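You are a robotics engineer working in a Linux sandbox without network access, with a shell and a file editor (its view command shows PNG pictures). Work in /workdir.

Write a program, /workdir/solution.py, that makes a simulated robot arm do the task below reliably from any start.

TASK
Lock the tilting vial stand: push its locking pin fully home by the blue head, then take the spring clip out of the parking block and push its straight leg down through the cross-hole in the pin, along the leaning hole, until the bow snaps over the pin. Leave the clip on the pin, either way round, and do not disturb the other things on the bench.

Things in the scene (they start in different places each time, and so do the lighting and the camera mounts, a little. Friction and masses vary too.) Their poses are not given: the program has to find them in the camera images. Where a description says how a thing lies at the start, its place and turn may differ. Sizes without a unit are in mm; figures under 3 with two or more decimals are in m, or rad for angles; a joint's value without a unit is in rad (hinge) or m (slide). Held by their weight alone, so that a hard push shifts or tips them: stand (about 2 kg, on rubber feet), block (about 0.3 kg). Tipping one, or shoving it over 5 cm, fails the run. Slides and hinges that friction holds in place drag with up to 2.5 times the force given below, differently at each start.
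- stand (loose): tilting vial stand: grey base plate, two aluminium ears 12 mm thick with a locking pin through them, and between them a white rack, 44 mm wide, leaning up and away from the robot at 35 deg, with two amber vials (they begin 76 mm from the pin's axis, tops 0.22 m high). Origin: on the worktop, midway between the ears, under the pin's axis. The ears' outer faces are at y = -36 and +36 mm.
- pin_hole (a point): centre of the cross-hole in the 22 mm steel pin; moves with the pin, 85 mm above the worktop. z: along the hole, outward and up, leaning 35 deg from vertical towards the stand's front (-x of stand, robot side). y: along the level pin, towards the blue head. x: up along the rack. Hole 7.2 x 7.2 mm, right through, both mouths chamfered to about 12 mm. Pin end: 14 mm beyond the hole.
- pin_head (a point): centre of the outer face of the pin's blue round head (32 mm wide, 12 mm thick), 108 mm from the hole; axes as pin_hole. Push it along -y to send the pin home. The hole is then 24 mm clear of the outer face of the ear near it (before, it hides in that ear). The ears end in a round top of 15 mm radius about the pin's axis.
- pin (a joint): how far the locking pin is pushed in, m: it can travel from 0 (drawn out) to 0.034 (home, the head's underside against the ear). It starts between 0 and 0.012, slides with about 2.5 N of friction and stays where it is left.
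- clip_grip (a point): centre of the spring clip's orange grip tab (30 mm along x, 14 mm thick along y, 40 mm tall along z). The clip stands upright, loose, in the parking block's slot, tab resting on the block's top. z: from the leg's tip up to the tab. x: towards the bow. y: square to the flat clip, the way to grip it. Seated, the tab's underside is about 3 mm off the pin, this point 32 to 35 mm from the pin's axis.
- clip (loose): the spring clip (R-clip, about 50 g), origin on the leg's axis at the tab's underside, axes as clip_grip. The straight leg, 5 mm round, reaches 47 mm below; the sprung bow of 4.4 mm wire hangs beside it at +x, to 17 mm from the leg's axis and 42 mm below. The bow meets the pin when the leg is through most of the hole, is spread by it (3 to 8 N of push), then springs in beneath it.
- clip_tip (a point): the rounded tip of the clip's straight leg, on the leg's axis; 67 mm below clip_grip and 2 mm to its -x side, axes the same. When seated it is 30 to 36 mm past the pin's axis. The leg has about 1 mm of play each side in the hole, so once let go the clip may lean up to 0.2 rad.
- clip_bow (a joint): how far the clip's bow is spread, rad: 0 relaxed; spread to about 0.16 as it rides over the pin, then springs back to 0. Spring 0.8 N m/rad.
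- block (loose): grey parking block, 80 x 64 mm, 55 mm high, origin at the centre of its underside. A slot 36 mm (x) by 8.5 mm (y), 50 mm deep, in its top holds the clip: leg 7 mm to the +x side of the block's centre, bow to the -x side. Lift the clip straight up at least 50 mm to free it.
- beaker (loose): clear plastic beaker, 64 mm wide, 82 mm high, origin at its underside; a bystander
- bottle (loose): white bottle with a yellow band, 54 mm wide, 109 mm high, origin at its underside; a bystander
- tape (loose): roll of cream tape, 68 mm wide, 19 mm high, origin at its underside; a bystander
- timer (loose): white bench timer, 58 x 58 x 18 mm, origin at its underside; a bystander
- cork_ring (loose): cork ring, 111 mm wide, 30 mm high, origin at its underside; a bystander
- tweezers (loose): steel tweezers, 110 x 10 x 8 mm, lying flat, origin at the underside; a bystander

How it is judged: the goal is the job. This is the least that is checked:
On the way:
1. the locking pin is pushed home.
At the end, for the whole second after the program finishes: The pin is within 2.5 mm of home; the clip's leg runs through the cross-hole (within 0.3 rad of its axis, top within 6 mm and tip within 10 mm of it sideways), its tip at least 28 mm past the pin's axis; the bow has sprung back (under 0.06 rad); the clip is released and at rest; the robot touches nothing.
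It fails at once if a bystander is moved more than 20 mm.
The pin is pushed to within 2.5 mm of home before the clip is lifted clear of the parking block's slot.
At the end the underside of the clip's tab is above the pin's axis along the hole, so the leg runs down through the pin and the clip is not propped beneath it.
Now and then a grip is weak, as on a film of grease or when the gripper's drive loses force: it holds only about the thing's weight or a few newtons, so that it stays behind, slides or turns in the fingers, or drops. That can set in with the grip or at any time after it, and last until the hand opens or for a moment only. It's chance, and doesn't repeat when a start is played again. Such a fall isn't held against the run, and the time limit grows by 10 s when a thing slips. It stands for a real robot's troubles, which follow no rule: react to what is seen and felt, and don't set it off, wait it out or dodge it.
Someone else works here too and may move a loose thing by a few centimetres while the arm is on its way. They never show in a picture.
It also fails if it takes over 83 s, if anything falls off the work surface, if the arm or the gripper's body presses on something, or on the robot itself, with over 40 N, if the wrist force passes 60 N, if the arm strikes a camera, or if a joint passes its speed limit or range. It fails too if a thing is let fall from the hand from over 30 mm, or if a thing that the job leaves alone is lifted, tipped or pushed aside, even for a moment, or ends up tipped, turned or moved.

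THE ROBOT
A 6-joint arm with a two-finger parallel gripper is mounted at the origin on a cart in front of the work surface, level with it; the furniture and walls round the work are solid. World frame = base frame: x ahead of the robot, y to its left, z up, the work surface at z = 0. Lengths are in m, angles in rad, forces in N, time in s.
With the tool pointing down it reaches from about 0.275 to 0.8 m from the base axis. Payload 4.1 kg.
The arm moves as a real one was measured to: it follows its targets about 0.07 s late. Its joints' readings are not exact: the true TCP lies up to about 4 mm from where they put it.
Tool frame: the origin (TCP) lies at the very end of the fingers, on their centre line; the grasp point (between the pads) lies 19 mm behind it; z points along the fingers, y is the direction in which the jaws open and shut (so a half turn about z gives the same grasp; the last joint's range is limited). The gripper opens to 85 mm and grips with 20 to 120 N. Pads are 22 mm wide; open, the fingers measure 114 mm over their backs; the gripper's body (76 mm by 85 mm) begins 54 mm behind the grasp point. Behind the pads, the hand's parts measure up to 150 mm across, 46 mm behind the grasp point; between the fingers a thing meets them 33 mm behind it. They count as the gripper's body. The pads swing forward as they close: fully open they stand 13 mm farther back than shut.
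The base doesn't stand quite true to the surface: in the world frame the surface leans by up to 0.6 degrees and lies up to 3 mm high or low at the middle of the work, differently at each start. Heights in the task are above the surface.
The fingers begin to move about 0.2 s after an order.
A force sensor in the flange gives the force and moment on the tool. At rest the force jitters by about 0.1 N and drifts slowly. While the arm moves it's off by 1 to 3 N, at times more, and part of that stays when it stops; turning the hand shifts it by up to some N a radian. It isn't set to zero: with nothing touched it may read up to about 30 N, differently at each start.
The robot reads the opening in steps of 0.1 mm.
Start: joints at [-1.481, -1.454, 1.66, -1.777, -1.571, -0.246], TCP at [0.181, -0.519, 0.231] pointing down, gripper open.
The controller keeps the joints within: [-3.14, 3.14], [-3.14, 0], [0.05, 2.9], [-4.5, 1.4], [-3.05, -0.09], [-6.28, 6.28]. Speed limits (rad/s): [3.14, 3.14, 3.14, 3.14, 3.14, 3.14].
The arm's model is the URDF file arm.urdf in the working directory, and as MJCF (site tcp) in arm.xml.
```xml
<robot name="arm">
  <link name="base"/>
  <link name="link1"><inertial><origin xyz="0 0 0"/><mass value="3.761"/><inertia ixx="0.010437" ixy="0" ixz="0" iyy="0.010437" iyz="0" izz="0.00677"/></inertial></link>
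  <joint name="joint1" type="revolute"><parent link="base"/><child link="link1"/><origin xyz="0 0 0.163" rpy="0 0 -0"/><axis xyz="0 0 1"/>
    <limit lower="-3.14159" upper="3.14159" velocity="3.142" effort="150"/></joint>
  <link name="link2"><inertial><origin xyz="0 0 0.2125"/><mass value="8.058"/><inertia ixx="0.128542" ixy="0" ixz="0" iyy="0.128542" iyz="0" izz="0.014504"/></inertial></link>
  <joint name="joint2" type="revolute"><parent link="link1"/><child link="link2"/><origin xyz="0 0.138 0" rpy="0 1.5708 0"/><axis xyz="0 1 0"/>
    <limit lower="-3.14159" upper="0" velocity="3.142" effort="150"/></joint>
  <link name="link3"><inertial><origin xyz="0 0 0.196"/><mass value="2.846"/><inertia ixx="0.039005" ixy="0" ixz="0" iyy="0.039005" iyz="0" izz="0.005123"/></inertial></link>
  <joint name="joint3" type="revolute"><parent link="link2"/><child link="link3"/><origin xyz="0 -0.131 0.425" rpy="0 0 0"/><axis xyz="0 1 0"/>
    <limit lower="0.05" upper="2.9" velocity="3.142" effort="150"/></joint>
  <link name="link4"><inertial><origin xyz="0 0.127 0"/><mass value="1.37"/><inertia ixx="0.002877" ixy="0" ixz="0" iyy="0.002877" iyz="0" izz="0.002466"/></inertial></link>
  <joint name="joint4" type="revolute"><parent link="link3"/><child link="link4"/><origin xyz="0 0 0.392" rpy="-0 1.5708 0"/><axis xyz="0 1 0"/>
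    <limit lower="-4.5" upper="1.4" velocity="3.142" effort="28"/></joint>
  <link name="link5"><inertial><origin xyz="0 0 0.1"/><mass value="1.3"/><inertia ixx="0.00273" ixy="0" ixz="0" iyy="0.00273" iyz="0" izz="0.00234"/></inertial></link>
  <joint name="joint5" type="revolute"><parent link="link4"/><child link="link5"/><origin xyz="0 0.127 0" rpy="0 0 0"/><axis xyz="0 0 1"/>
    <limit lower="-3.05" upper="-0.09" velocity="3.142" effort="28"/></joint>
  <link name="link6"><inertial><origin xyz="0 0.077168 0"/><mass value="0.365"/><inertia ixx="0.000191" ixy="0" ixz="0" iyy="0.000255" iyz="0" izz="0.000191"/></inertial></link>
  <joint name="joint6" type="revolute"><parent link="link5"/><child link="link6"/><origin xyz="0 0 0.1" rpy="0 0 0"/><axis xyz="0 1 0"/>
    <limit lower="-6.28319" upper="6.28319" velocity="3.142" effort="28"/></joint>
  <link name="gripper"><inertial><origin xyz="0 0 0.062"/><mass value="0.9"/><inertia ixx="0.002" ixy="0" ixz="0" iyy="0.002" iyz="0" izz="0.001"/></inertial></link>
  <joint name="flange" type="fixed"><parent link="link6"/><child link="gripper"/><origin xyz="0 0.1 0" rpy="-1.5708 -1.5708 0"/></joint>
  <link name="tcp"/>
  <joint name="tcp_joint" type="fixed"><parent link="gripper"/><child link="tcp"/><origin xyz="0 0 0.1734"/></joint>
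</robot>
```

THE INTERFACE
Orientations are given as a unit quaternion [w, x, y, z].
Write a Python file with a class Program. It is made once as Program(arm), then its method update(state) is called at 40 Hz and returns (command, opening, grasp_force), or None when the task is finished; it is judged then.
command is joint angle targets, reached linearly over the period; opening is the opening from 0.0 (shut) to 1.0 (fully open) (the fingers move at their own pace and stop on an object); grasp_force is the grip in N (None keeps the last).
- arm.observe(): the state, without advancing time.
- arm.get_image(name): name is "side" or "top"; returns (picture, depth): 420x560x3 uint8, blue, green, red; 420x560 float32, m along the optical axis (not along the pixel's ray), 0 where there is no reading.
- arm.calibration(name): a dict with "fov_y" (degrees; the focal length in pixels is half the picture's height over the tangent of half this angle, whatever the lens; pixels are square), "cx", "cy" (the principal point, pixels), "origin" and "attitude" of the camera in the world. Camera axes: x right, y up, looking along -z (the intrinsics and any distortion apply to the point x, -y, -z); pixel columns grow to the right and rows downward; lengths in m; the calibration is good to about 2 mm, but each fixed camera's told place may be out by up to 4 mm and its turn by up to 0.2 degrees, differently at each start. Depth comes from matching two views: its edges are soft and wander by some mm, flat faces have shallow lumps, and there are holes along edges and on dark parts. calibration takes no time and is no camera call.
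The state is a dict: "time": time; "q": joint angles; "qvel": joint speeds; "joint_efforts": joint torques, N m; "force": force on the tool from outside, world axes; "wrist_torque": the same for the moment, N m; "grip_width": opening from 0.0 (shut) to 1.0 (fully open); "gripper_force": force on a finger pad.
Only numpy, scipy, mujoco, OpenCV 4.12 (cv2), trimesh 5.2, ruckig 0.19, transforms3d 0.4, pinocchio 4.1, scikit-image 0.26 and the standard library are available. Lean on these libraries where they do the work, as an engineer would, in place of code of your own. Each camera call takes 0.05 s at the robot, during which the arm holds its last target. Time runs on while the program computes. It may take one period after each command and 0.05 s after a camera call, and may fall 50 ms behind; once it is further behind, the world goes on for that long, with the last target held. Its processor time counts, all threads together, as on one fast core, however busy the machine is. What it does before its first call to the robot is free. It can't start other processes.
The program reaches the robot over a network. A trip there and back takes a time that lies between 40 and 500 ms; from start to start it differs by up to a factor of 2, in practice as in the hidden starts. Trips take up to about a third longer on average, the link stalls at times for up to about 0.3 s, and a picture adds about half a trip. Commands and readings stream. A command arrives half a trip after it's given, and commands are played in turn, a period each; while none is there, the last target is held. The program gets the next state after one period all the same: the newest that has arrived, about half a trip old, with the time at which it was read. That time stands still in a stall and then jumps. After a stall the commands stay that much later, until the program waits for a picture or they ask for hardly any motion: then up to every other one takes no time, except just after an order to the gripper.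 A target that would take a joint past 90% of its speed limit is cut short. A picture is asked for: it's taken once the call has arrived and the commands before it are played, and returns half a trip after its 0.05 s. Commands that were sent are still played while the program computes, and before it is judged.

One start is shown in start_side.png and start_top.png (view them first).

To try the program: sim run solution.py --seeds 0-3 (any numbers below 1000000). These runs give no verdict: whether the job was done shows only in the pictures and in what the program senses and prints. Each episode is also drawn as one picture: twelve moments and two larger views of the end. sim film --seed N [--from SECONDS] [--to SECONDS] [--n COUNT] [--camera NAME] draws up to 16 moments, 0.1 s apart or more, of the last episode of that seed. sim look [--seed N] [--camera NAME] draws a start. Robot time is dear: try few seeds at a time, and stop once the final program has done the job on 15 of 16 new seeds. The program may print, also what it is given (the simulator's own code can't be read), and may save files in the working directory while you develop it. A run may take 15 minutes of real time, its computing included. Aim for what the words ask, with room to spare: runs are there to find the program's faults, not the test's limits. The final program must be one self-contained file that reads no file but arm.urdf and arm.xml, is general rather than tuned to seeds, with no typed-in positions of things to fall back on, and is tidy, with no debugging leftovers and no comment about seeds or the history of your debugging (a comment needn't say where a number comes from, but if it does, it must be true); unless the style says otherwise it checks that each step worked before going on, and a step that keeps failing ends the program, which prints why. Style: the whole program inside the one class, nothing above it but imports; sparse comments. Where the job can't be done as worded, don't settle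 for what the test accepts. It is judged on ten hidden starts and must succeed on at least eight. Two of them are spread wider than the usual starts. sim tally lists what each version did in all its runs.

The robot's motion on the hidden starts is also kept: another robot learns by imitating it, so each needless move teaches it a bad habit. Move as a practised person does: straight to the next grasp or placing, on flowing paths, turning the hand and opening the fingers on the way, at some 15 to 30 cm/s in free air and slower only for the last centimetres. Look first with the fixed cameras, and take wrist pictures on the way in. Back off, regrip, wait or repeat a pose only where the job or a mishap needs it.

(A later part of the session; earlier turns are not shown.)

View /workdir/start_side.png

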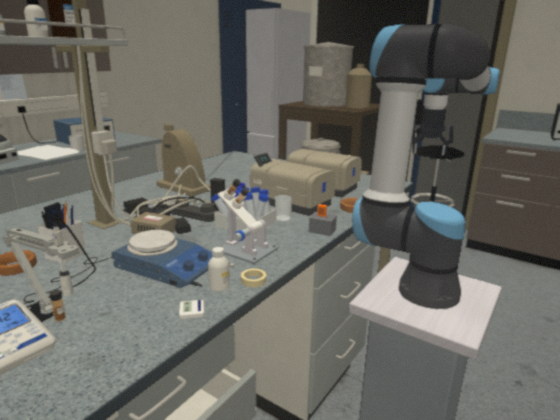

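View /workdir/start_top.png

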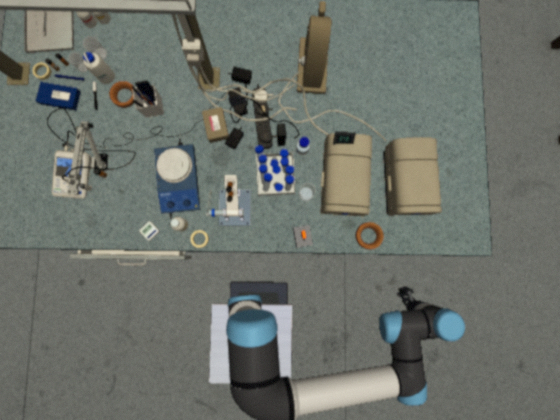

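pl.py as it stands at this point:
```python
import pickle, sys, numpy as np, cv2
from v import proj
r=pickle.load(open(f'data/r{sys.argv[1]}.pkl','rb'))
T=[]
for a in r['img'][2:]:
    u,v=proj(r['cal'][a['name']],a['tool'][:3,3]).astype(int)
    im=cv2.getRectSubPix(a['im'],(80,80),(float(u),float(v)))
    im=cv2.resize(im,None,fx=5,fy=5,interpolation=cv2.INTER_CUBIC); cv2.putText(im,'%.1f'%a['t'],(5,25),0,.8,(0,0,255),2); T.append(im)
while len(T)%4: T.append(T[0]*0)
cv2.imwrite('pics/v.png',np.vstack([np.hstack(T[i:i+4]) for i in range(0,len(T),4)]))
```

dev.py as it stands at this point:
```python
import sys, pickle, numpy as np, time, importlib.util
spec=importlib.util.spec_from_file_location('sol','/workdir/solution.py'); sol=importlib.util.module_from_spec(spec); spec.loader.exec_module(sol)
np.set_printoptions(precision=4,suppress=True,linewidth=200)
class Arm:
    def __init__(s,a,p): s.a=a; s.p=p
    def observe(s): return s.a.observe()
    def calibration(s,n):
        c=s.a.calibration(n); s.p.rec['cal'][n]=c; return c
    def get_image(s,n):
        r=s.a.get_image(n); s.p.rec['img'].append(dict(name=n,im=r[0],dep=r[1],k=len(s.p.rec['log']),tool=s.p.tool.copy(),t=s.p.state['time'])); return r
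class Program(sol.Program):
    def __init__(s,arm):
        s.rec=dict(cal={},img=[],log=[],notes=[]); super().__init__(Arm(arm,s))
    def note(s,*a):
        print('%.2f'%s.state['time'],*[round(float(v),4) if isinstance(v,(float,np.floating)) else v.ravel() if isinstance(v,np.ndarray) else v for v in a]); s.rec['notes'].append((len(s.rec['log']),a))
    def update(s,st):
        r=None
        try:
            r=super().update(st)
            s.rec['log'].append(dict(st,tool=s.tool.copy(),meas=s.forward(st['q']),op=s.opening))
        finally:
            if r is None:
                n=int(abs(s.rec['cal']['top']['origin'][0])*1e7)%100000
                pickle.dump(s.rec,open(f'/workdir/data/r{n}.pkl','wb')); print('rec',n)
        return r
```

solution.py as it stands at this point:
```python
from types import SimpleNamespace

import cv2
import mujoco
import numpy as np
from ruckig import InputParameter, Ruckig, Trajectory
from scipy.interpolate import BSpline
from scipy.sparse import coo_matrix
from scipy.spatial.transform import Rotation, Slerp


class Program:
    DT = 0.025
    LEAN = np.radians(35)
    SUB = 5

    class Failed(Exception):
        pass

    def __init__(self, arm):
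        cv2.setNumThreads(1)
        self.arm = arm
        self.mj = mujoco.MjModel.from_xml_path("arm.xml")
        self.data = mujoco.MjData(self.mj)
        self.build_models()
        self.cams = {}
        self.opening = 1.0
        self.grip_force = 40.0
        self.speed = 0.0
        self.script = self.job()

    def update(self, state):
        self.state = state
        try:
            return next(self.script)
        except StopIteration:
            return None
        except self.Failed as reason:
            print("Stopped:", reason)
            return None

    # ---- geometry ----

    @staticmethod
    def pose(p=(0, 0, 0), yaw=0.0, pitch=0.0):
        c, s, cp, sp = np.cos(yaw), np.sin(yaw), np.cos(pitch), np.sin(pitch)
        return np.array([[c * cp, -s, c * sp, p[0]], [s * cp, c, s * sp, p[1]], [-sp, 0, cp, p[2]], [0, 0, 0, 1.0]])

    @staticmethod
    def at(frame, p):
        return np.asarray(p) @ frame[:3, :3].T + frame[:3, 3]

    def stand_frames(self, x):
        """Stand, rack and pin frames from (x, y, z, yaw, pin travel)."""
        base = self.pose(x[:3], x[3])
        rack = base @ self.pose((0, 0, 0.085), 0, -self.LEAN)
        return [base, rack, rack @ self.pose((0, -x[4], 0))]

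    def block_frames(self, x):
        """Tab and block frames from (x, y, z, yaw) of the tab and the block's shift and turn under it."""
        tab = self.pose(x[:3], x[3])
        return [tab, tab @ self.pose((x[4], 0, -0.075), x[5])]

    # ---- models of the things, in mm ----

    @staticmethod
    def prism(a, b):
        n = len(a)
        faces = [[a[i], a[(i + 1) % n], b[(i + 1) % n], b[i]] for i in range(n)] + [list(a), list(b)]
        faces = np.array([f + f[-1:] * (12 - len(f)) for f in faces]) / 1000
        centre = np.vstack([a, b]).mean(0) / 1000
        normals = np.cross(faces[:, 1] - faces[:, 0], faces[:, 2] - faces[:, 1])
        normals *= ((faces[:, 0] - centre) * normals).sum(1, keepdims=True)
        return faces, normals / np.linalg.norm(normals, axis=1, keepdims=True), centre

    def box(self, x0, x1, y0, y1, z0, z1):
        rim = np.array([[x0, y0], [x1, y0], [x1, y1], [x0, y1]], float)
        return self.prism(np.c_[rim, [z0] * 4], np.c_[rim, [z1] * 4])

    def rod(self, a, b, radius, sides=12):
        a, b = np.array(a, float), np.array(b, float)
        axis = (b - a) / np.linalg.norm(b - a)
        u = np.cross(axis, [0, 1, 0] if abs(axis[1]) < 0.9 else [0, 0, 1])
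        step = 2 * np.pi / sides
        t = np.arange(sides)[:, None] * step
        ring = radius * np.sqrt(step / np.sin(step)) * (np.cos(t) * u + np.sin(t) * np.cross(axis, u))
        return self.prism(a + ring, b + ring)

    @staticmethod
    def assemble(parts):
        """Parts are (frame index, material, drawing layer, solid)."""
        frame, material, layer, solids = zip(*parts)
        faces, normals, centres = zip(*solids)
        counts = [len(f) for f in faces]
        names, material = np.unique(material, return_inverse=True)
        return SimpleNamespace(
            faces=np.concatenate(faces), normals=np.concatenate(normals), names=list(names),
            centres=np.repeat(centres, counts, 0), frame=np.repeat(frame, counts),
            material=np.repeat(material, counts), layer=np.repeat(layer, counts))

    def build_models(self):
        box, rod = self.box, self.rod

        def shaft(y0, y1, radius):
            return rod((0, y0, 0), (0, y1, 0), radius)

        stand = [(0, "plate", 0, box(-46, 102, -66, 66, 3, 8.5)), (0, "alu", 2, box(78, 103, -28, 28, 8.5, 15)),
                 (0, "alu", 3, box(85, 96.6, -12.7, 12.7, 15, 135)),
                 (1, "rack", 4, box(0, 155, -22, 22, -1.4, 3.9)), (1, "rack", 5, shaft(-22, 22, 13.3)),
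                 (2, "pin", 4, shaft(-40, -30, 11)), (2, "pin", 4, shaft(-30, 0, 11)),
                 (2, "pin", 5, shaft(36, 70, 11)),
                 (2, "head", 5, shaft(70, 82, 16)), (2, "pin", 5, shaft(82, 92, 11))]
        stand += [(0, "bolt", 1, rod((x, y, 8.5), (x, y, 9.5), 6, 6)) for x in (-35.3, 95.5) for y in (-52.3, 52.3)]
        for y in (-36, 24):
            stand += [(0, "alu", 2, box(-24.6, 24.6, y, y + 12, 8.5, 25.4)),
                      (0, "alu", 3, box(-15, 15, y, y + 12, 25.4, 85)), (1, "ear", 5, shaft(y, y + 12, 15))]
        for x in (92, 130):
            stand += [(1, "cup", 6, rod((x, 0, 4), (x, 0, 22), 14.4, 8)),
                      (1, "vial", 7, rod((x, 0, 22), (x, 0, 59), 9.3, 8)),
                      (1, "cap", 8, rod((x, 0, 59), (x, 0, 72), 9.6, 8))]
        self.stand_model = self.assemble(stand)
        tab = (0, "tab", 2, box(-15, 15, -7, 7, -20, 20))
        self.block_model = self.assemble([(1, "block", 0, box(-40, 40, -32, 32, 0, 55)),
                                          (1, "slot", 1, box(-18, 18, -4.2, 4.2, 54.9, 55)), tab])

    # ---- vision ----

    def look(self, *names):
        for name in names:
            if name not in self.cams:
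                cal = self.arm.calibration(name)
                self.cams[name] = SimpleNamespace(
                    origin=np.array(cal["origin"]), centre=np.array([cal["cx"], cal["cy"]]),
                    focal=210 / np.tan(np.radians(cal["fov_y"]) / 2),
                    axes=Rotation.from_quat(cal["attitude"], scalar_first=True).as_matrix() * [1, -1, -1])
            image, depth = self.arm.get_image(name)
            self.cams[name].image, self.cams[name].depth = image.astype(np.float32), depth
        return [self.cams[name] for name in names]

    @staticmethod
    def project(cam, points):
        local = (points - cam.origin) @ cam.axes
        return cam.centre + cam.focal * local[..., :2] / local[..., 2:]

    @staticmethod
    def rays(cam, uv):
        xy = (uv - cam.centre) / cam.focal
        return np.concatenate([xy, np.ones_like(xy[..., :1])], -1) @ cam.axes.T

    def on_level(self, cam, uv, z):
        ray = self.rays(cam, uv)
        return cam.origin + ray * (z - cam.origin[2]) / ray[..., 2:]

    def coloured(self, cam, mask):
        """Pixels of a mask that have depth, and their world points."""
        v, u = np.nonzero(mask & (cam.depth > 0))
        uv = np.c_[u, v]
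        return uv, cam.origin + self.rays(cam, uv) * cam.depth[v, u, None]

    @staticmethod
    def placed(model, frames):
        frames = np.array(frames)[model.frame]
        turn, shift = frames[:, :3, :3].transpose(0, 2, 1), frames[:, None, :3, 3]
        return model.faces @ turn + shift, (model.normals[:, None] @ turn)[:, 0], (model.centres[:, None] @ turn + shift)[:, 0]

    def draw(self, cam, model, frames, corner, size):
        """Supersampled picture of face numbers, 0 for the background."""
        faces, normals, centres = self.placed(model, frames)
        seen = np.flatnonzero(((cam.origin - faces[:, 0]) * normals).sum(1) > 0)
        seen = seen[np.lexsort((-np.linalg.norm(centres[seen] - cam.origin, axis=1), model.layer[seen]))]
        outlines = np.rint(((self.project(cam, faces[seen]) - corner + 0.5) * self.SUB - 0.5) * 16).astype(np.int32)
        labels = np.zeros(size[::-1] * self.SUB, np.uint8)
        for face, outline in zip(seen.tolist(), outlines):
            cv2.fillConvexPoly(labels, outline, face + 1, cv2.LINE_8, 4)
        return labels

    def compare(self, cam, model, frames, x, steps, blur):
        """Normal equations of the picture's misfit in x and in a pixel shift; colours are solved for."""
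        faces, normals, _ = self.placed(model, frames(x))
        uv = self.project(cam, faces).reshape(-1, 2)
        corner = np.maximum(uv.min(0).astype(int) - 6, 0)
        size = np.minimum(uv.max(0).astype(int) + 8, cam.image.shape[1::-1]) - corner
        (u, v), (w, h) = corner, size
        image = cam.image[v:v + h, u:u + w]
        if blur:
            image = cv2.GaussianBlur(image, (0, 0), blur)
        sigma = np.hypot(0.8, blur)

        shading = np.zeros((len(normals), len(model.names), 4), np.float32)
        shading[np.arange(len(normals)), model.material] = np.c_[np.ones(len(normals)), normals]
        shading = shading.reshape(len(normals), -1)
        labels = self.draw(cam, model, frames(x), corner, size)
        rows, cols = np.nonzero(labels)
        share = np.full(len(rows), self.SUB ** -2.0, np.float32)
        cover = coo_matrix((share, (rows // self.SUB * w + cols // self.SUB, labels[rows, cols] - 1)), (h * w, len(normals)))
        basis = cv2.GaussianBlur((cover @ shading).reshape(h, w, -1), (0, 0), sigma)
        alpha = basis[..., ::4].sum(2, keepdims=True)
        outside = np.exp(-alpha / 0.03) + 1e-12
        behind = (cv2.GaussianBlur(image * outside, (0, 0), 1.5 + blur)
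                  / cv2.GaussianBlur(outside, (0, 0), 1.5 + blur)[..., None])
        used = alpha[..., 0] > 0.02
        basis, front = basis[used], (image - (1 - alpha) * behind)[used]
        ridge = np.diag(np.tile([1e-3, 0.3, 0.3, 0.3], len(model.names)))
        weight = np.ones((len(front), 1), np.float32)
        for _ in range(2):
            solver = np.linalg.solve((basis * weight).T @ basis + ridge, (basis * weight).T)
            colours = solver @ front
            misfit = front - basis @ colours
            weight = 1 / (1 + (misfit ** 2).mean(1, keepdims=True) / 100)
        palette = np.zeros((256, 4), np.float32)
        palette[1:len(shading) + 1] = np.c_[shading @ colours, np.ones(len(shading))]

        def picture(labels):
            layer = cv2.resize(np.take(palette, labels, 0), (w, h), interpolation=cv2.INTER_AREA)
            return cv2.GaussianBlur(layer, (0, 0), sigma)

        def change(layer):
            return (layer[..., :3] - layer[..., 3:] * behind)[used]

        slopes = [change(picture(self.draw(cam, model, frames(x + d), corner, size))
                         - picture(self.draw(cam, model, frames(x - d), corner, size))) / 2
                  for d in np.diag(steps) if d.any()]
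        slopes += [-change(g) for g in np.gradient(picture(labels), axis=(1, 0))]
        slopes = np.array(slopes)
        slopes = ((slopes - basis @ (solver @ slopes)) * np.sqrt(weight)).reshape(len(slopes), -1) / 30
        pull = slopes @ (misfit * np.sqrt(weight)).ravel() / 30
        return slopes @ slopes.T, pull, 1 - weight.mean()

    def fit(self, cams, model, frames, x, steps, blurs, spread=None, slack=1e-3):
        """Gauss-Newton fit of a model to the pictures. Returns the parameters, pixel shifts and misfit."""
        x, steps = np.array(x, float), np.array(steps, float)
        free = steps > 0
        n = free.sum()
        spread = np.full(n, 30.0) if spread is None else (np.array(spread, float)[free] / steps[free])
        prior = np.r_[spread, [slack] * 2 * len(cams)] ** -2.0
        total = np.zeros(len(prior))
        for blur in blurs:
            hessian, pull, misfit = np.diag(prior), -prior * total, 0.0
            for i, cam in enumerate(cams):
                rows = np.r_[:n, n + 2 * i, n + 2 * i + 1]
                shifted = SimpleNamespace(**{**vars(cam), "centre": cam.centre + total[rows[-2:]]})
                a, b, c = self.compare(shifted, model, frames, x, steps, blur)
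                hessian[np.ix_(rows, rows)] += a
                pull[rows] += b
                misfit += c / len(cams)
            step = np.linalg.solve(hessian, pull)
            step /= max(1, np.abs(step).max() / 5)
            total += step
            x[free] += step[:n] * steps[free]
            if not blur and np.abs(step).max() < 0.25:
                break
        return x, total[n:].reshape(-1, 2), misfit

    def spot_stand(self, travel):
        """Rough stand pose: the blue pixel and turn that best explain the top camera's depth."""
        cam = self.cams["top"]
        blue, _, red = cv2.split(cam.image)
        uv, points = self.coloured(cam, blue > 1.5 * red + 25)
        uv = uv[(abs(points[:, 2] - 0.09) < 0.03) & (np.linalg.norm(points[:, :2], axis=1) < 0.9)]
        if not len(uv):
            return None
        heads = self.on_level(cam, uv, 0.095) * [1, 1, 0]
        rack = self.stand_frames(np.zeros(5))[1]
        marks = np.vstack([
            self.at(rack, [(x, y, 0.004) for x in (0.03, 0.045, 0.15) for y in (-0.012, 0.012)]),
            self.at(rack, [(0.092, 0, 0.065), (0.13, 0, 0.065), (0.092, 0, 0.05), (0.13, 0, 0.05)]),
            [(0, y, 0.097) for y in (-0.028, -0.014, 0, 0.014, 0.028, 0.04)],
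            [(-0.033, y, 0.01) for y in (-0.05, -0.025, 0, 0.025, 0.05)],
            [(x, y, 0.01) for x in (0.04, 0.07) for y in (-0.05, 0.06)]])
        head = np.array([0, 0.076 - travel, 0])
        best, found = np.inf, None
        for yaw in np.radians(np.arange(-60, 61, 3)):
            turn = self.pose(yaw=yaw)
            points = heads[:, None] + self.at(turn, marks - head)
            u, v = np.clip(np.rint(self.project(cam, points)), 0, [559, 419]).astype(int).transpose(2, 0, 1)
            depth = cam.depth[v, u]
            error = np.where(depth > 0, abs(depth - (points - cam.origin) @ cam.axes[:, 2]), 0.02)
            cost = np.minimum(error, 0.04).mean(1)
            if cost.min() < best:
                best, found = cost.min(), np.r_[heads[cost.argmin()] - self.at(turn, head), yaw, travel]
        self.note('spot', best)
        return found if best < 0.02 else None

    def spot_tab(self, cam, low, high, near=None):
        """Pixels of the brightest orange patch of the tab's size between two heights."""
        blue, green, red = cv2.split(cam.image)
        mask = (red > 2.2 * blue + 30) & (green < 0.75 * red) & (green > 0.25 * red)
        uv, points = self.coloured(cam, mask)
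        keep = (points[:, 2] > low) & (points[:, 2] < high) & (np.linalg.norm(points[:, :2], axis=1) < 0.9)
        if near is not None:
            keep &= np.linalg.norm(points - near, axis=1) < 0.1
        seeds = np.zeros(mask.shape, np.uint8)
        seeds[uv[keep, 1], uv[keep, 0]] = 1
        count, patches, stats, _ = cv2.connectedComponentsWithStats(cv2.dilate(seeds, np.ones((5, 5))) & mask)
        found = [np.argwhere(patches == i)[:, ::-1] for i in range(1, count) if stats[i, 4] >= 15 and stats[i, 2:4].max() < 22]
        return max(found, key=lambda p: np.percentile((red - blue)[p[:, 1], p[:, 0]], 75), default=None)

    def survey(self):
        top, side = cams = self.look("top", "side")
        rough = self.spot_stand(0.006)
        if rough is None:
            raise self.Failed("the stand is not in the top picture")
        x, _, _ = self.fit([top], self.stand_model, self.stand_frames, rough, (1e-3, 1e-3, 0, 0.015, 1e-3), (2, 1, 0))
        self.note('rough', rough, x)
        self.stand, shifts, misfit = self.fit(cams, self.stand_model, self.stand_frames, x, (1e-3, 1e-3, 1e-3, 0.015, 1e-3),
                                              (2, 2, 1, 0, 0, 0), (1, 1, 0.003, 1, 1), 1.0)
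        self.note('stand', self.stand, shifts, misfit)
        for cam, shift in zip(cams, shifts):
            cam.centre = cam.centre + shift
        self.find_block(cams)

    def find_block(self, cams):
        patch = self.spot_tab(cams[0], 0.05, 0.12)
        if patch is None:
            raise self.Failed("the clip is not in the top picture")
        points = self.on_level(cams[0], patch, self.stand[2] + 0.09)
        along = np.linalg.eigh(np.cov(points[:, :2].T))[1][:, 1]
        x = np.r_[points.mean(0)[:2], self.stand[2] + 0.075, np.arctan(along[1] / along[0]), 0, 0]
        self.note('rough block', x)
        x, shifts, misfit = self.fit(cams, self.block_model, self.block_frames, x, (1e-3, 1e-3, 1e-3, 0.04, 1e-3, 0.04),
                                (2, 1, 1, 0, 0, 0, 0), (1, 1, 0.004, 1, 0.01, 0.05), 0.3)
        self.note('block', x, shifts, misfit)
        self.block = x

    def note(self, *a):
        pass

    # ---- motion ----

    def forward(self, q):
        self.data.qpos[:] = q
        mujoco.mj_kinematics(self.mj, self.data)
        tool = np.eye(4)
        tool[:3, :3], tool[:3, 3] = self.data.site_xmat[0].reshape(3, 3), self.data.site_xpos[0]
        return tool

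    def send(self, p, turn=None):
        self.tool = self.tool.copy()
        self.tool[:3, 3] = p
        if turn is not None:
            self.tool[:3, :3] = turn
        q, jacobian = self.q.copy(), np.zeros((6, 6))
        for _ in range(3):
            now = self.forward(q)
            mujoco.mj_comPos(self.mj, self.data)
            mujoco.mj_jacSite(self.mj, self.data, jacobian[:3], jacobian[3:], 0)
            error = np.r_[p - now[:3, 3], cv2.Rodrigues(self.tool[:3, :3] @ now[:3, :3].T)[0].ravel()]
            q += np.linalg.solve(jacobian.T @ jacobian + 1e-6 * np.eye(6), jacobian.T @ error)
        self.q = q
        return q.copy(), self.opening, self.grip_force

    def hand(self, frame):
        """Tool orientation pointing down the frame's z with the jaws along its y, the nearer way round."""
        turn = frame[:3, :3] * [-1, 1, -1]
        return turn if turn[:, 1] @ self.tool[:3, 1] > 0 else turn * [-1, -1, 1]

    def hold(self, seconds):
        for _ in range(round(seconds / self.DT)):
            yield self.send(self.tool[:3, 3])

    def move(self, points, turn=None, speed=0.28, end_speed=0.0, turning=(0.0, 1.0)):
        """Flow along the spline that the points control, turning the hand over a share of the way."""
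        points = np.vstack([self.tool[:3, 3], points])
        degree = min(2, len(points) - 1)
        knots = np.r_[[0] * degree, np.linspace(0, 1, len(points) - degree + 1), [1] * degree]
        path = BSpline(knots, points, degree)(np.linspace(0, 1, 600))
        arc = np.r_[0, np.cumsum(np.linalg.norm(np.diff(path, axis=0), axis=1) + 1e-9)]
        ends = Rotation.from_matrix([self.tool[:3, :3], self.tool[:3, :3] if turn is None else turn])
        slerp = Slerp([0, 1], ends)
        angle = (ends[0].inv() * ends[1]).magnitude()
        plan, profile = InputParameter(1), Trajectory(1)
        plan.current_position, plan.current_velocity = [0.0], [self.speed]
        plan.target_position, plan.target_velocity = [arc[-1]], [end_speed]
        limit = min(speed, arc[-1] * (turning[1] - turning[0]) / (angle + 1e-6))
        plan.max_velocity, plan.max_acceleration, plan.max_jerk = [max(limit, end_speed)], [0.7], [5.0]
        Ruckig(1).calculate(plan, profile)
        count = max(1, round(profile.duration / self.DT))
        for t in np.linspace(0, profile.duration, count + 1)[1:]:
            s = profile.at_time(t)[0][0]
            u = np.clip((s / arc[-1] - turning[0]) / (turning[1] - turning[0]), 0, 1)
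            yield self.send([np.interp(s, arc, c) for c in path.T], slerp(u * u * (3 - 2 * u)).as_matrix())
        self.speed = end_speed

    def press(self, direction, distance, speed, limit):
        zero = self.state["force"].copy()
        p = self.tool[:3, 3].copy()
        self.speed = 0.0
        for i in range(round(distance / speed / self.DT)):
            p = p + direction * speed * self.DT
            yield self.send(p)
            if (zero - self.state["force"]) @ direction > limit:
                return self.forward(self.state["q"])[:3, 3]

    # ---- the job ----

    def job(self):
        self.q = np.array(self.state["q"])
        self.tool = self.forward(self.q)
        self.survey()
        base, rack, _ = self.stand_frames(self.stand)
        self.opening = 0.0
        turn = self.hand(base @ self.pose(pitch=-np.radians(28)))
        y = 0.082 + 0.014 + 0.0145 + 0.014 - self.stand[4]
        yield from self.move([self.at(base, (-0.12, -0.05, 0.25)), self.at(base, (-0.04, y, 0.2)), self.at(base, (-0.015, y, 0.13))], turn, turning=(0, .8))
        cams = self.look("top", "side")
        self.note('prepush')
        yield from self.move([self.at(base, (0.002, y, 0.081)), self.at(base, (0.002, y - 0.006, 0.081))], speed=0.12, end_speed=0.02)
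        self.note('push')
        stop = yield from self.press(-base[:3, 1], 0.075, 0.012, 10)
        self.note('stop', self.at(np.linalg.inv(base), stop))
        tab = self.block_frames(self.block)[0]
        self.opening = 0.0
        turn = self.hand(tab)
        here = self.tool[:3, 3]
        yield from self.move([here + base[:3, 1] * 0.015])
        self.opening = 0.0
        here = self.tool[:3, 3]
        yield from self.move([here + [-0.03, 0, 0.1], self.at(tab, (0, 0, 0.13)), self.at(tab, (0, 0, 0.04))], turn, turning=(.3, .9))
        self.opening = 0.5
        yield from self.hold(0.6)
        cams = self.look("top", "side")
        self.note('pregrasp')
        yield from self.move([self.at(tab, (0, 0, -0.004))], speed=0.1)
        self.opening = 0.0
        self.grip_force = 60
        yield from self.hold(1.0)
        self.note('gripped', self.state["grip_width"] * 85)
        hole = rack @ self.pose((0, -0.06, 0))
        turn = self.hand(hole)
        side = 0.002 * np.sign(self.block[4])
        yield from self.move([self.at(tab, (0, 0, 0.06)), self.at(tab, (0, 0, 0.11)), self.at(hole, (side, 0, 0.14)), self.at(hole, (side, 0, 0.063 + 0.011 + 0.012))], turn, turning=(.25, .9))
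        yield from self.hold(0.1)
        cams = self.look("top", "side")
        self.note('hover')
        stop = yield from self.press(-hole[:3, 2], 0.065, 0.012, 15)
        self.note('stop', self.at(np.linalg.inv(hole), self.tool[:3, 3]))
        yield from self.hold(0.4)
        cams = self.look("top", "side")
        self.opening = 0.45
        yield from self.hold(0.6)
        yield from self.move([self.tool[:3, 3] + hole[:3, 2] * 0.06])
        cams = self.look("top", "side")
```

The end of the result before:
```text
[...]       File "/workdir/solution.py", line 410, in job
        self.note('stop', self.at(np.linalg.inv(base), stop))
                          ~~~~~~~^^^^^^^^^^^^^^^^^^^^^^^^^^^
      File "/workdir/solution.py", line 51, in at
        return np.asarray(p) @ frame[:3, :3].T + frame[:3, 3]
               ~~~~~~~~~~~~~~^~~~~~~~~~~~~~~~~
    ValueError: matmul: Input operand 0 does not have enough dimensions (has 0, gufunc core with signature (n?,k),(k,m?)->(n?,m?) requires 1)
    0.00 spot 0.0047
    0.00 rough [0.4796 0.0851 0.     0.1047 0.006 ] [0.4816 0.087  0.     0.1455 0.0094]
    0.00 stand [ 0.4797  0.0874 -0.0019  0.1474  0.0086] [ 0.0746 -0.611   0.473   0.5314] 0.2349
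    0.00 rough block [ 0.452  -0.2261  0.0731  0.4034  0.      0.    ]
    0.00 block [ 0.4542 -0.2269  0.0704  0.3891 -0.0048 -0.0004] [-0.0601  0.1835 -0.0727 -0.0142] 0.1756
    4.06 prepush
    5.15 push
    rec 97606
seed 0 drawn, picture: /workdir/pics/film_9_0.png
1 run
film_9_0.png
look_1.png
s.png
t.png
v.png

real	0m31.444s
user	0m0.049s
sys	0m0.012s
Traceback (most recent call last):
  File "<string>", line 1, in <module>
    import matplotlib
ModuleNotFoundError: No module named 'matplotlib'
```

```bash
cd /workdir; cat > tr.py <<'E'
import pickle, sys, numpy as np
np.set_printoptions(precision=1,suppress=True,linewidth=200,sign=' ',floatmode='fixed')
r=pickle.load(open(f'data/r{sys.argv[1]}.pkl','rb'))
t0,t1,k=float(sys.argv[2]),float(sys.argv[3]),int(sys.argv[4]); fr=sys.argv[5]
import solution
P=solution.Program(None)
st=[a[1] for n,a in r['notes'] if a[0]=='stand'][0]
F=P.stand_frames(st); F=F[0] if fr=='base' else F[1]@P.pose((0,-.06,0))
if fr=='tab': F=P.block_frames([a[1] for n,a in r['notes'] if a[0]=='block'][0])[0]
I=np.linalg.inv(F); L=[s for s in r['log'] if t0<=s['time']<=t1]; f0=L[0]['force']; m0=L[0]['wrist_torque']
for s in L[::k]:
    print('%.2f'%s['time'],P.at(I,s['tool'][:3,3])*1000,P.at(I,s['meas'][:3,3])*1000,'F',(s['force']-f0)@F[:3,:3],'M',(s['wrist_torque']-m0)@F[:3,:3]*10,'w %.1f gf %.1f'%(s['grip_width']*85,s['gripper_force']))
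E
python pl.py 97606; python tr.py 97606 4 12 4 base
```

View /workdir/pics/film_9_0.png

View /workdir/pics/v.png

```text
4.01 [-15.0 115.9 130.0] [-17.5 115.7 136.1] F [ 0.0  0.0  0.0] M [ 0.0  0.0  0.0] w 0.0 gf 0.0
4.47 [-14.9 115.9 129.7] [-15.0 115.8 130.0] F [-0.1 -0.8  0.3] M [-0.2  0.1  0.0] w 0.0 gf 0.0
4.58 [-13.6 115.8 125.9] [-15.0 115.8 130.0] F [-0.2 -1.0  0.4] M [-0.3  0.2  0.1] w 0.0 gf 0.0
4.67 [-10.4 115.7 116.7] [-14.6 115.9 129.1] F [-0.8 -1.0  0.9] M [-0.1  0.1  0.2] w 0.0 gf 0.0
4.78 [ -6.5 115.3 105.6] [-12.7 115.9 124.1] F [-1.3 -2.1  1.6] M [-0.3 -0.0  0.1] w 0.0 gf 0.0
4.88 [ -2.7 114.5  94.4] [ -9.4 115.7 114.2] F [-0.8 -1.6  0.6] M [-0.2  0.1  0.4] w 0.0 gf 0.0
4.97 [   0.5  112.9   85.2] [ -5.5 115.2 102.9] F [-0.8 -1.7  0.4] M [-0.3  0.1  0.3] w 0.0 gf 0.0
5.08 [   1.9  110.8   81.4] [ -1.8 114.1  91.9] F [-0.6 -2.2 -0.2] M [-0.3  0.1 -0.0] w 0.0 gf 0.0
5.17 [   2.0  109.3   81.0] [   0.8  112.3   83.8] F [-1.5 -2.4  0.2] M [-0.2  0.3  0.1] w 0.0 gf 0.0
5.28 [   2.0  108.1   81.0] [   1.8  110.3   81.0] F [-0.5 -1.7  0.6] M [-0.5  0.1  0.0] w 0.0 gf 0.0
5.38 [   2.0  106.9   81.0] [   2.0  108.9   80.9] F [-0.5 -0.4  0.7] M [-0.1  0.1  0.2] w 0.0 gf 0.0
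5.47 [   2.0  105.7   81.0] [   2.0  107.7   81.0] F [-0.5 -1.0  0.8] M [-0.2  0.0  0.1] w 0.0 gf 0.0
5.58 [   2.0  104.5   81.0] [   2.0  106.6   81.0] F [-0.4 -0.9  0.4] M [-0.4  0.0  0.1] w 0.0 gf 0.0
5.67 [   2.0  103.3   81.0] [   2.0  105.3   81.0] F [-0.1 -1.1  0.7] M [-0.3  0.1  0.1] w 0.0 gf 0.0
5.78 [   2.0  102.1   81.0] [   2.0  104.2   81.0] F [-0.3 -1.1  0.7] M [-0.2  0.1  0.2] w 0.0 gf 0.0
5.88 [   2.0  100.9   81.0] [   2.0  102.9   81.0] F [ 0.1 -0.9  0.6] M [-0.1  0.1  0.2] w 0.0 gf 0.0
5.97 [  2.0  99.7  81.0] [   2.0  101.7   81.0] F [-0.1 -1.2  0.9] M [-0.3 -0.2  0.1] w 0.0 gf 0.0
6.08 [  2.0  98.5  81.0] [   2.0  100.5   81.0] F [-0.2 -0.1  0.3] M [-0.0  0.1  0.1] w 0.0 gf 0.0
6.17 [  2.0  97.3  81.0] [  2.0  99.4  81.0] F [-0.2 -0.4  0.6] M [-0.2  0.1  0.1] w 0.0 gf 0.0
6.28 [  2.0  96.1  81.0] [  2.0  98.1  81.0] F [-0.3 -0.7  0.0] M [-0.3  0.1  0.1] w 0.0 gf 0.0
6.38 [  2.0  94.9  81.0] [  2.0  97.0  81.0] F [ 0.6 -0.5  0.1] M [-0.1 -0.1  0.1] w 0.0 gf 0.0
6.47 [  2.0  93.7  81.0] [  2.0  95.8  81.0] F [-0.4  0.7  1.0] M [ 2.6  0.0  1.7] w -0.0 gf 0.7
6.58 [  2.0  92.5  81.0] [  2.0  94.8  81.0] F [-0.5  2.1  0.7] M [ 5.9 -0.3  3.6] w -0.0 gf 1.4
6.67 [  2.0  91.3  81.0] [  2.0  93.6  81.0] F [-0.2  2.5  0.8] M [ 5.9 -0.5  3.6] w -0.0 gf 1.4
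6.78 [  2.0  90.1  81.0] [  2.0  92.4  81.0] F [-0.4  2.4  0.2] M [ 6.0 -0.5  3.7] w -0.0 gf 1.4
6.88 [  2.0  88.9  81.0] [  2.0  91.2  81.0] F [-0.2  2.7  0.2] M [ 6.1 -0.6  3.8] w -0.0 gf 1.4
6.97 [  2.0  87.7  81.0] [  2.0  90.0  81.0] F [-0.2  2.6  0.5] M [ 6.0 -0.8  3.6] w -0.0 gf 1.4
7.08 [  2.0  86.5  81.0] [  2.0  88.8  81.0] F [-0.0  2.3  0.2] M [ 5.9 -0.8  3.8] w -0.0 gf 1.4
7.17 [  2.0  85.3  81.0] [  2.0  87.6  81.0] F [ 0.1  2.8  0.3] M [ 6.1 -1.1  3.6] w -0.0 gf 1.4
7.28 [  2.0  84.1  81.0] [  2.0  86.4  81.0] F [ 1.1  2.3 -0.6] M [ 6.1 -1.3  3.7] w -0.0 gf 1.4
7.38 [  2.0  82.9  81.0] [  2.0  85.2  81.0] F [ 1.2  1.8 -0.4] M [ 5.9 -1.3  3.6] w -0.0 gf 1.4
7.47 [  2.0  81.7  81.0] [  2.0  84.0  81.0] F [ 1.4  1.6 -0.9] M [ 5.7 -1.8  3.4] w -0.0 gf 1.4
7.58 [  2.0  80.5  81.0] [  2.0  82.8  81.0] F [ 1.8  2.3 -0.8] M [ 5.9 -1.9  3.7] w -0.0 gf 1.3
7.67 [  2.0  79.3  81.0] [  2.0  81.6  81.0] F [ 1.5  2.5 -0.8] M [ 6.2 -1.8  3.7] w -0.0 gf 1.3
7.78 [  2.0  78.1  81.0] [  2.0  80.4  81.0] F [ 2.0  2.8 -1.0] M [ 6.2 -2.2  3.7] w -0.0 gf 1.3
7.88 [  2.0  76.9  81.0] [  2.0  79.2  81.0] F [ 2.2  2.5 -0.5] M [ 6.0 -2.4  3.6] w -0.0 gf 1.3
7.97 [  2.0  75.7  81.0] [  2.0  78.0  81.0] F [ 1.4  1.8 -0.9] M [ 6.0 -2.2  3.5] w -0.0 gf 1.3
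8.07 [  2.0  74.5  81.0] [  2.0  76.8  81.0] F [ 2.4  2.6 -0.9] M [ 6.1 -2.5  3.7] w -0.0 gf 1.3
8.18 [  2.0  73.3  81.0] [  2.0  75.6  81.0] F [ 1.9  2.4 -0.9] M [ 6.0 -2.6  3.8] w -0.0 gf 1.3
8.28 [  2.0  72.1  81.0] [  2.0  74.4  81.0] F [ 1.6  2.0 -0.6] M [ 6.1 -2.6  3.8] w -0.0 gf 1.3
8.38 [  2.0  70.9  81.0] [  2.0  73.2  81.0] F [ 1.2  1.3 -0.7] M [ 6.0 -2.4  3.8] w -0.0 gf 1.3
8.47 [  2.0  69.7  81.0] [  2.0  72.0  81.0] F [ 1.4  1.6 -0.4] M [ 6.1 -2.5  3.7] w -0.0 gf 1.3
8.57 [  2.0  68.5  81.0] [  2.0  70.8  81.0] F [ 1.6  1.9 -1.1] M [ 6.0 -2.6  3.7] w -0.0 gf 1.3
8.68 [  2.0  67.3  81.0] [  1.9  69.9  80.9] F [-0.7  6.2  0.3] M [ 16.0   0.7   9.0] w -0.0 gf 3.6
8.78 [  2.0  66.1  81.0] [  1.9  68.9  80.9] F [-0.7  6.7  0.9] M [ 16.8   2.0   9.4] w -0.0 gf 3.8
8.88 [  2.0  64.9  81.0] [  1.9  67.7  80.9] F [-1.7  7.1  0.6] M [ 16.9   2.5   9.4] w -0.0 gf 3.8
8.97 [  2.0  63.7  81.0] [  1.9  66.5  80.9] F [-2.0  6.0  1.5] M [ 16.6   2.4   9.2] w -0.0 gf 3.8
9.07 [  2.0  62.5  81.0] [  1.9  65.3  80.9] F [-2.6  6.1  1.2] M [ 16.6   2.8   9.2] w -0.0 gf 3.8
9.18 [  2.0  61.3  81.0] [  1.9  64.1  80.9] F [-2.0  6.7  1.3] M [ 16.8   2.5   9.3] w -0.0 gf 3.8
9.28 [  2.0  60.1  81.0] [  1.9  62.9  80.9] F [-2.0  6.9  2.0] M [ 16.8   2.6   9.4] w -0.0 gf 3.8
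9.38 [  2.0  58.9  81.0] [  1.9  61.7  80.9] F [-1.2  6.9  1.2] M [ 16.8   2.5   9.4] w -0.0 gf 3.8
9.47 [  2.0  57.7  81.0] [  1.9  60.5  80.9] F [-1.5  6.3  0.8] M [ 16.6   2.7   9.4] w -0.0 gf 3.8
9.57 [  2.0  56.5  81.0] [  1.9  59.3  80.9] F [-1.7  6.5  0.6] M [ 16.7   2.8   9.3] w -0.0 gf 3.8
9.68 [  2.0  55.3  81.0] [  1.9  58.1  80.9] F [-2.0  5.5  1.3] M [ 16.4   2.8   9.2] w -0.0 gf 3.8
9.78 [  2.0  54.1  81.0] [  1.8  56.9  80.9] F [-2.0  5.9  0.8] M [ 16.3   2.8   9.3] w -0.0 gf 3.8
9.88 [  2.0  52.9  81.0] [  1.8  55.7  80.9] F [-1.7  6.3  1.1] M [ 16.4   2.6   9.3] w -0.0 gf 3.8
9.97 [  2.0  51.7  81.0] [  1.8  54.5  80.9] F [-2.5  5.9  1.4] M [ 16.2   2.8   9.1] w -0.0 gf 3.8
10.07 [  2.0  50.5  81.0] [  1.8  53.3  80.8] F [-2.0  6.8  0.9] M [ 16.5   3.0   9.4] w -0.0 gf 3.8
10.18 [  2.0  49.3  81.0] [  1.8  52.1  80.8] F [-1.2  6.8  0.9] M [ 16.4   2.8   9.3] w -0.0 gf 3.8
10.28 [  2.0  48.1  81.0] [  1.8  50.9  80.8] F [-1.7  5.7  0.7] M [ 16.2   2.9   9.1] w -0.0 gf 3.7
10.38 [  2.0  46.9  81.0] [  1.8  49.7  80.8] F [-1.6  6.3  0.9] M [ 16.4   2.9   9.3] w -0.0 gf 3.7
10.47 [  2.0  45.7  81.0] [  1.8  48.5  80.8] F [-1.1  6.9  0.6] M [ 16.5   2.8   9.3] w -0.0 gf 3.7
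10.57 [  2.0  44.5  81.0] [  1.8  47.3  80.8] F [-1.9  6.7  0.8] M [ 16.5   3.2   9.3] w -0.0 gf 3.7
10.68 [  2.0  43.3  81.0] [  1.8  46.1  80.8] F [-1.4  6.3  1.1] M [ 16.3   3.0   9.1] w -0.0 gf 3.7
10.78 [  2.0  42.1  81.0] [  1.8  44.9  80.8] F [-2.1  6.6  1.1] M [ 16.4   3.2   9.2] w -0.0 gf 3.7
10.88 [  2.0  40.9  81.0] [  1.8  43.7  80.8] F [-2.0  6.8  1.0] M [ 16.4   3.2   9.2] w -0.0 gf 3.7
10.97 [  2.0  39.7  81.0] [  1.8  42.5  80.8] F [-1.5  6.4  0.2] M [ 16.4   3.2   9.2] w -0.0 gf 3.7
11.07 [  2.0  38.5  81.0] [  1.8  41.3  80.8] F [-1.9  6.7 -0.5] M [ 16.2   3.5   9.3] w -0.0 gf 3.7
11.18 [  2.0  37.3  81.0] [  1.8  40.1  80.8] F [-2.6  6.4 -0.5] M [ 16.0   3.6   9.2] w -0.0 gf 3.7
11.28 [  2.0  36.1  81.0] [  1.8  38.9  80.8] F [-3.0  6.4 -0.3] M [ 16.0   3.8   9.1] w -0.0 gf 3.7
11.38 [  2.0  34.9  81.0] [  1.8  37.7  80.8] F [-2.6  6.1 -0.3] M [ 16.1   3.8   9.1] w -0.0 gf 3.7
```

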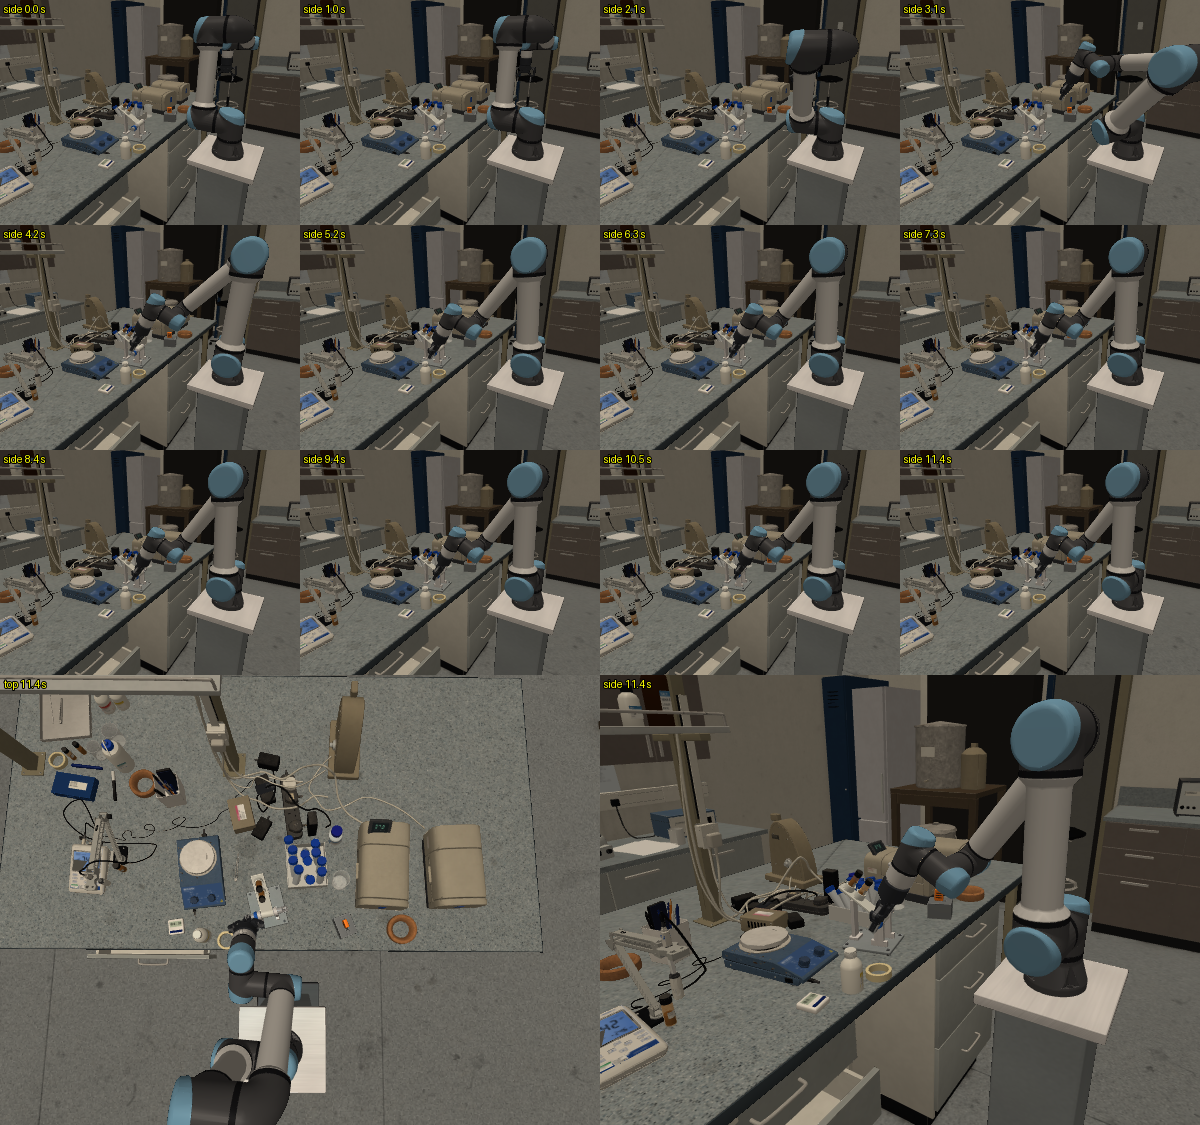

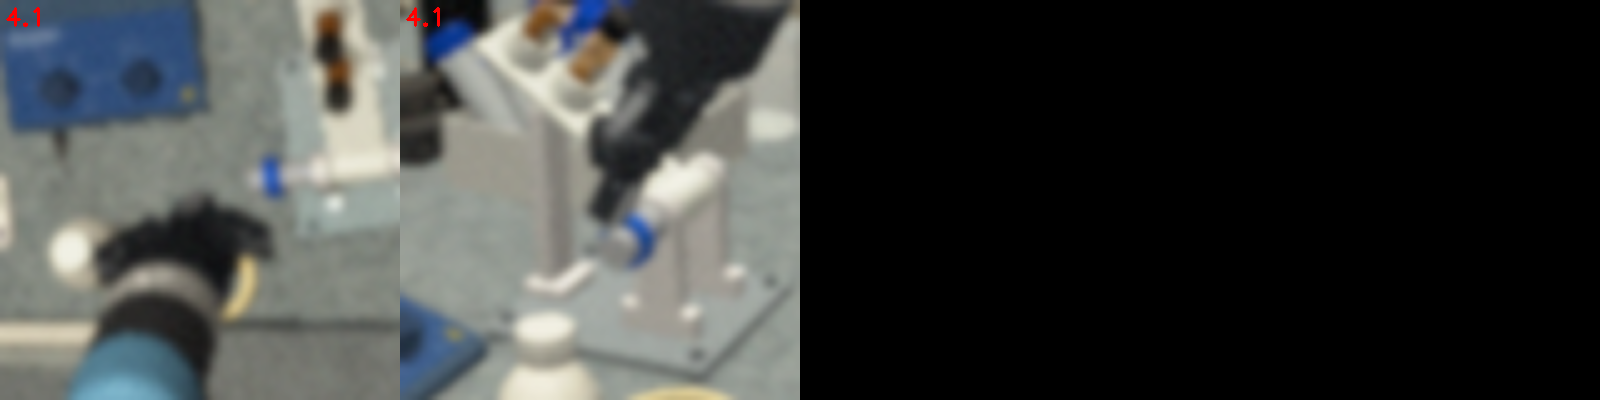

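```bash
cd /workdir; python - <<'E'
s=open('solution.py').read()
s=s.replace('''    # ---- the job ----
''','''    def felt(self):
        return self.forward(self.state["q"])[:3, 3]

    def side_force(self, zero):
        """Force across the fingers, from the wrist torque, which is far steadier than the force reading."""
        return np.cross(self.state["wrist_torque"] - zero, self.tool[:3, 2]) / self.LEVER

    def push(self, along, travel):
        start, zero = self.tool[:3, 3].copy(), self.state["wrist_torque"].copy()
        s, speed, touch, drag, waited = 0.0, self.speed, None, [], 0
        self.speed = 0.0
        while True:
            reached, force = (self.felt() - start) @ along, -self.side_force(zero) @ along
            if touch is None and force > 1.0:
                touch = reached - 0.0005
            if touch is None:
                goal = min(0.035, reached + 0.015)
                if reached > 0.034:
                    return None
            else:
                home = touch + travel
                if touch + 0.004 < reached < home - 0.004:
                    drag.append(force)
                if reached > home - 0.004 and force > np.median(drag) + 1.0 or reached > home + 0.0025:
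                    self.note('push', touch, home, reached, np.median(drag), force)
                    return touch
                goal = max(home + 0.0005, min(reached + 0.0012, home + 0.004))
            speed = min(0.035, speed + 0.3 * self.DT, np.sqrt(0.2 * max(goal - s, 0)))
            s = min(s + speed * self.DT, max(goal, s))
            yield self.send(start + s * along)

    # ---- the job ----
''')
s=s.replace("    SUB = 5\n","    SUB = 5\n    LEVER = 0.26\n")
s=s.replace('''        stop = yield from self.press(-base[:3, 1], 0.075, 0.012, 10)
        self.note('stop', self.at(np.linalg.inv(base), stop))
''','''        touch = yield from self.push(-base[:3, 1], 0.034 - self.stand[4])
        self.note('touch offset', y - 0.006 - touch - 0.082 + self.stand[4])
''').replace("y = 0.082 + 0.014 + 0.0145 + 0.014 - self.stand[4]","y = 0.082 + 0.023 + 0.018 - self.stand[4]").replace("0.065, 0.012, 15)","0.062, 0.012, 12)")
open('solution.py','w').write(s)
E
sim run dev.py --seeds 0 && python pl.py 97606
```

View /workdir/pics/v.png

```text
seed 0: ran (23.31 s, 0.31 s of it while the program computed)
  peaks (forces smoothed over 0.04 s; joint_speed as a share of its limit): {'wrist_N': 14.97, 'joint_speed': 0.38}
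  printed:
    0.00 spot 0.0047
    0.00 rough [0.4796 0.0851 0.     0.1047 0.006 ] [0.4816 0.087  0.     0.1455 0.0094]
    0.00 stand [ 0.4797  0.0874 -0.0019  0.1474  0.0086] [ 0.0746 -0.611   0.473   0.5314] 0.2349
    0.00 rough block [ 0.452  -0.2261  0.0731  0.4034  0.      0.    ]
    0.00 block [ 0.4542 -0.2269  0.0704  0.3891 -0.0048 -0.0004] [-0.0601  0.1835 -0.0727 -0.0142] 0.1756
    4.08 prepush
    5.17 push
    6.55 push 0.0124 0.0377 0.0379 2.9106 4.141
    6.55 touch offset 0.0226
    9.90 pregrasp
    11.99 gripped 13.1471
    13.94 hover
    19.48 stop [-0.002   0.      0.0239]
    rec 97606
seed 0 drawn, picture: /workdir/pics/film_10_0.png
1 run
```

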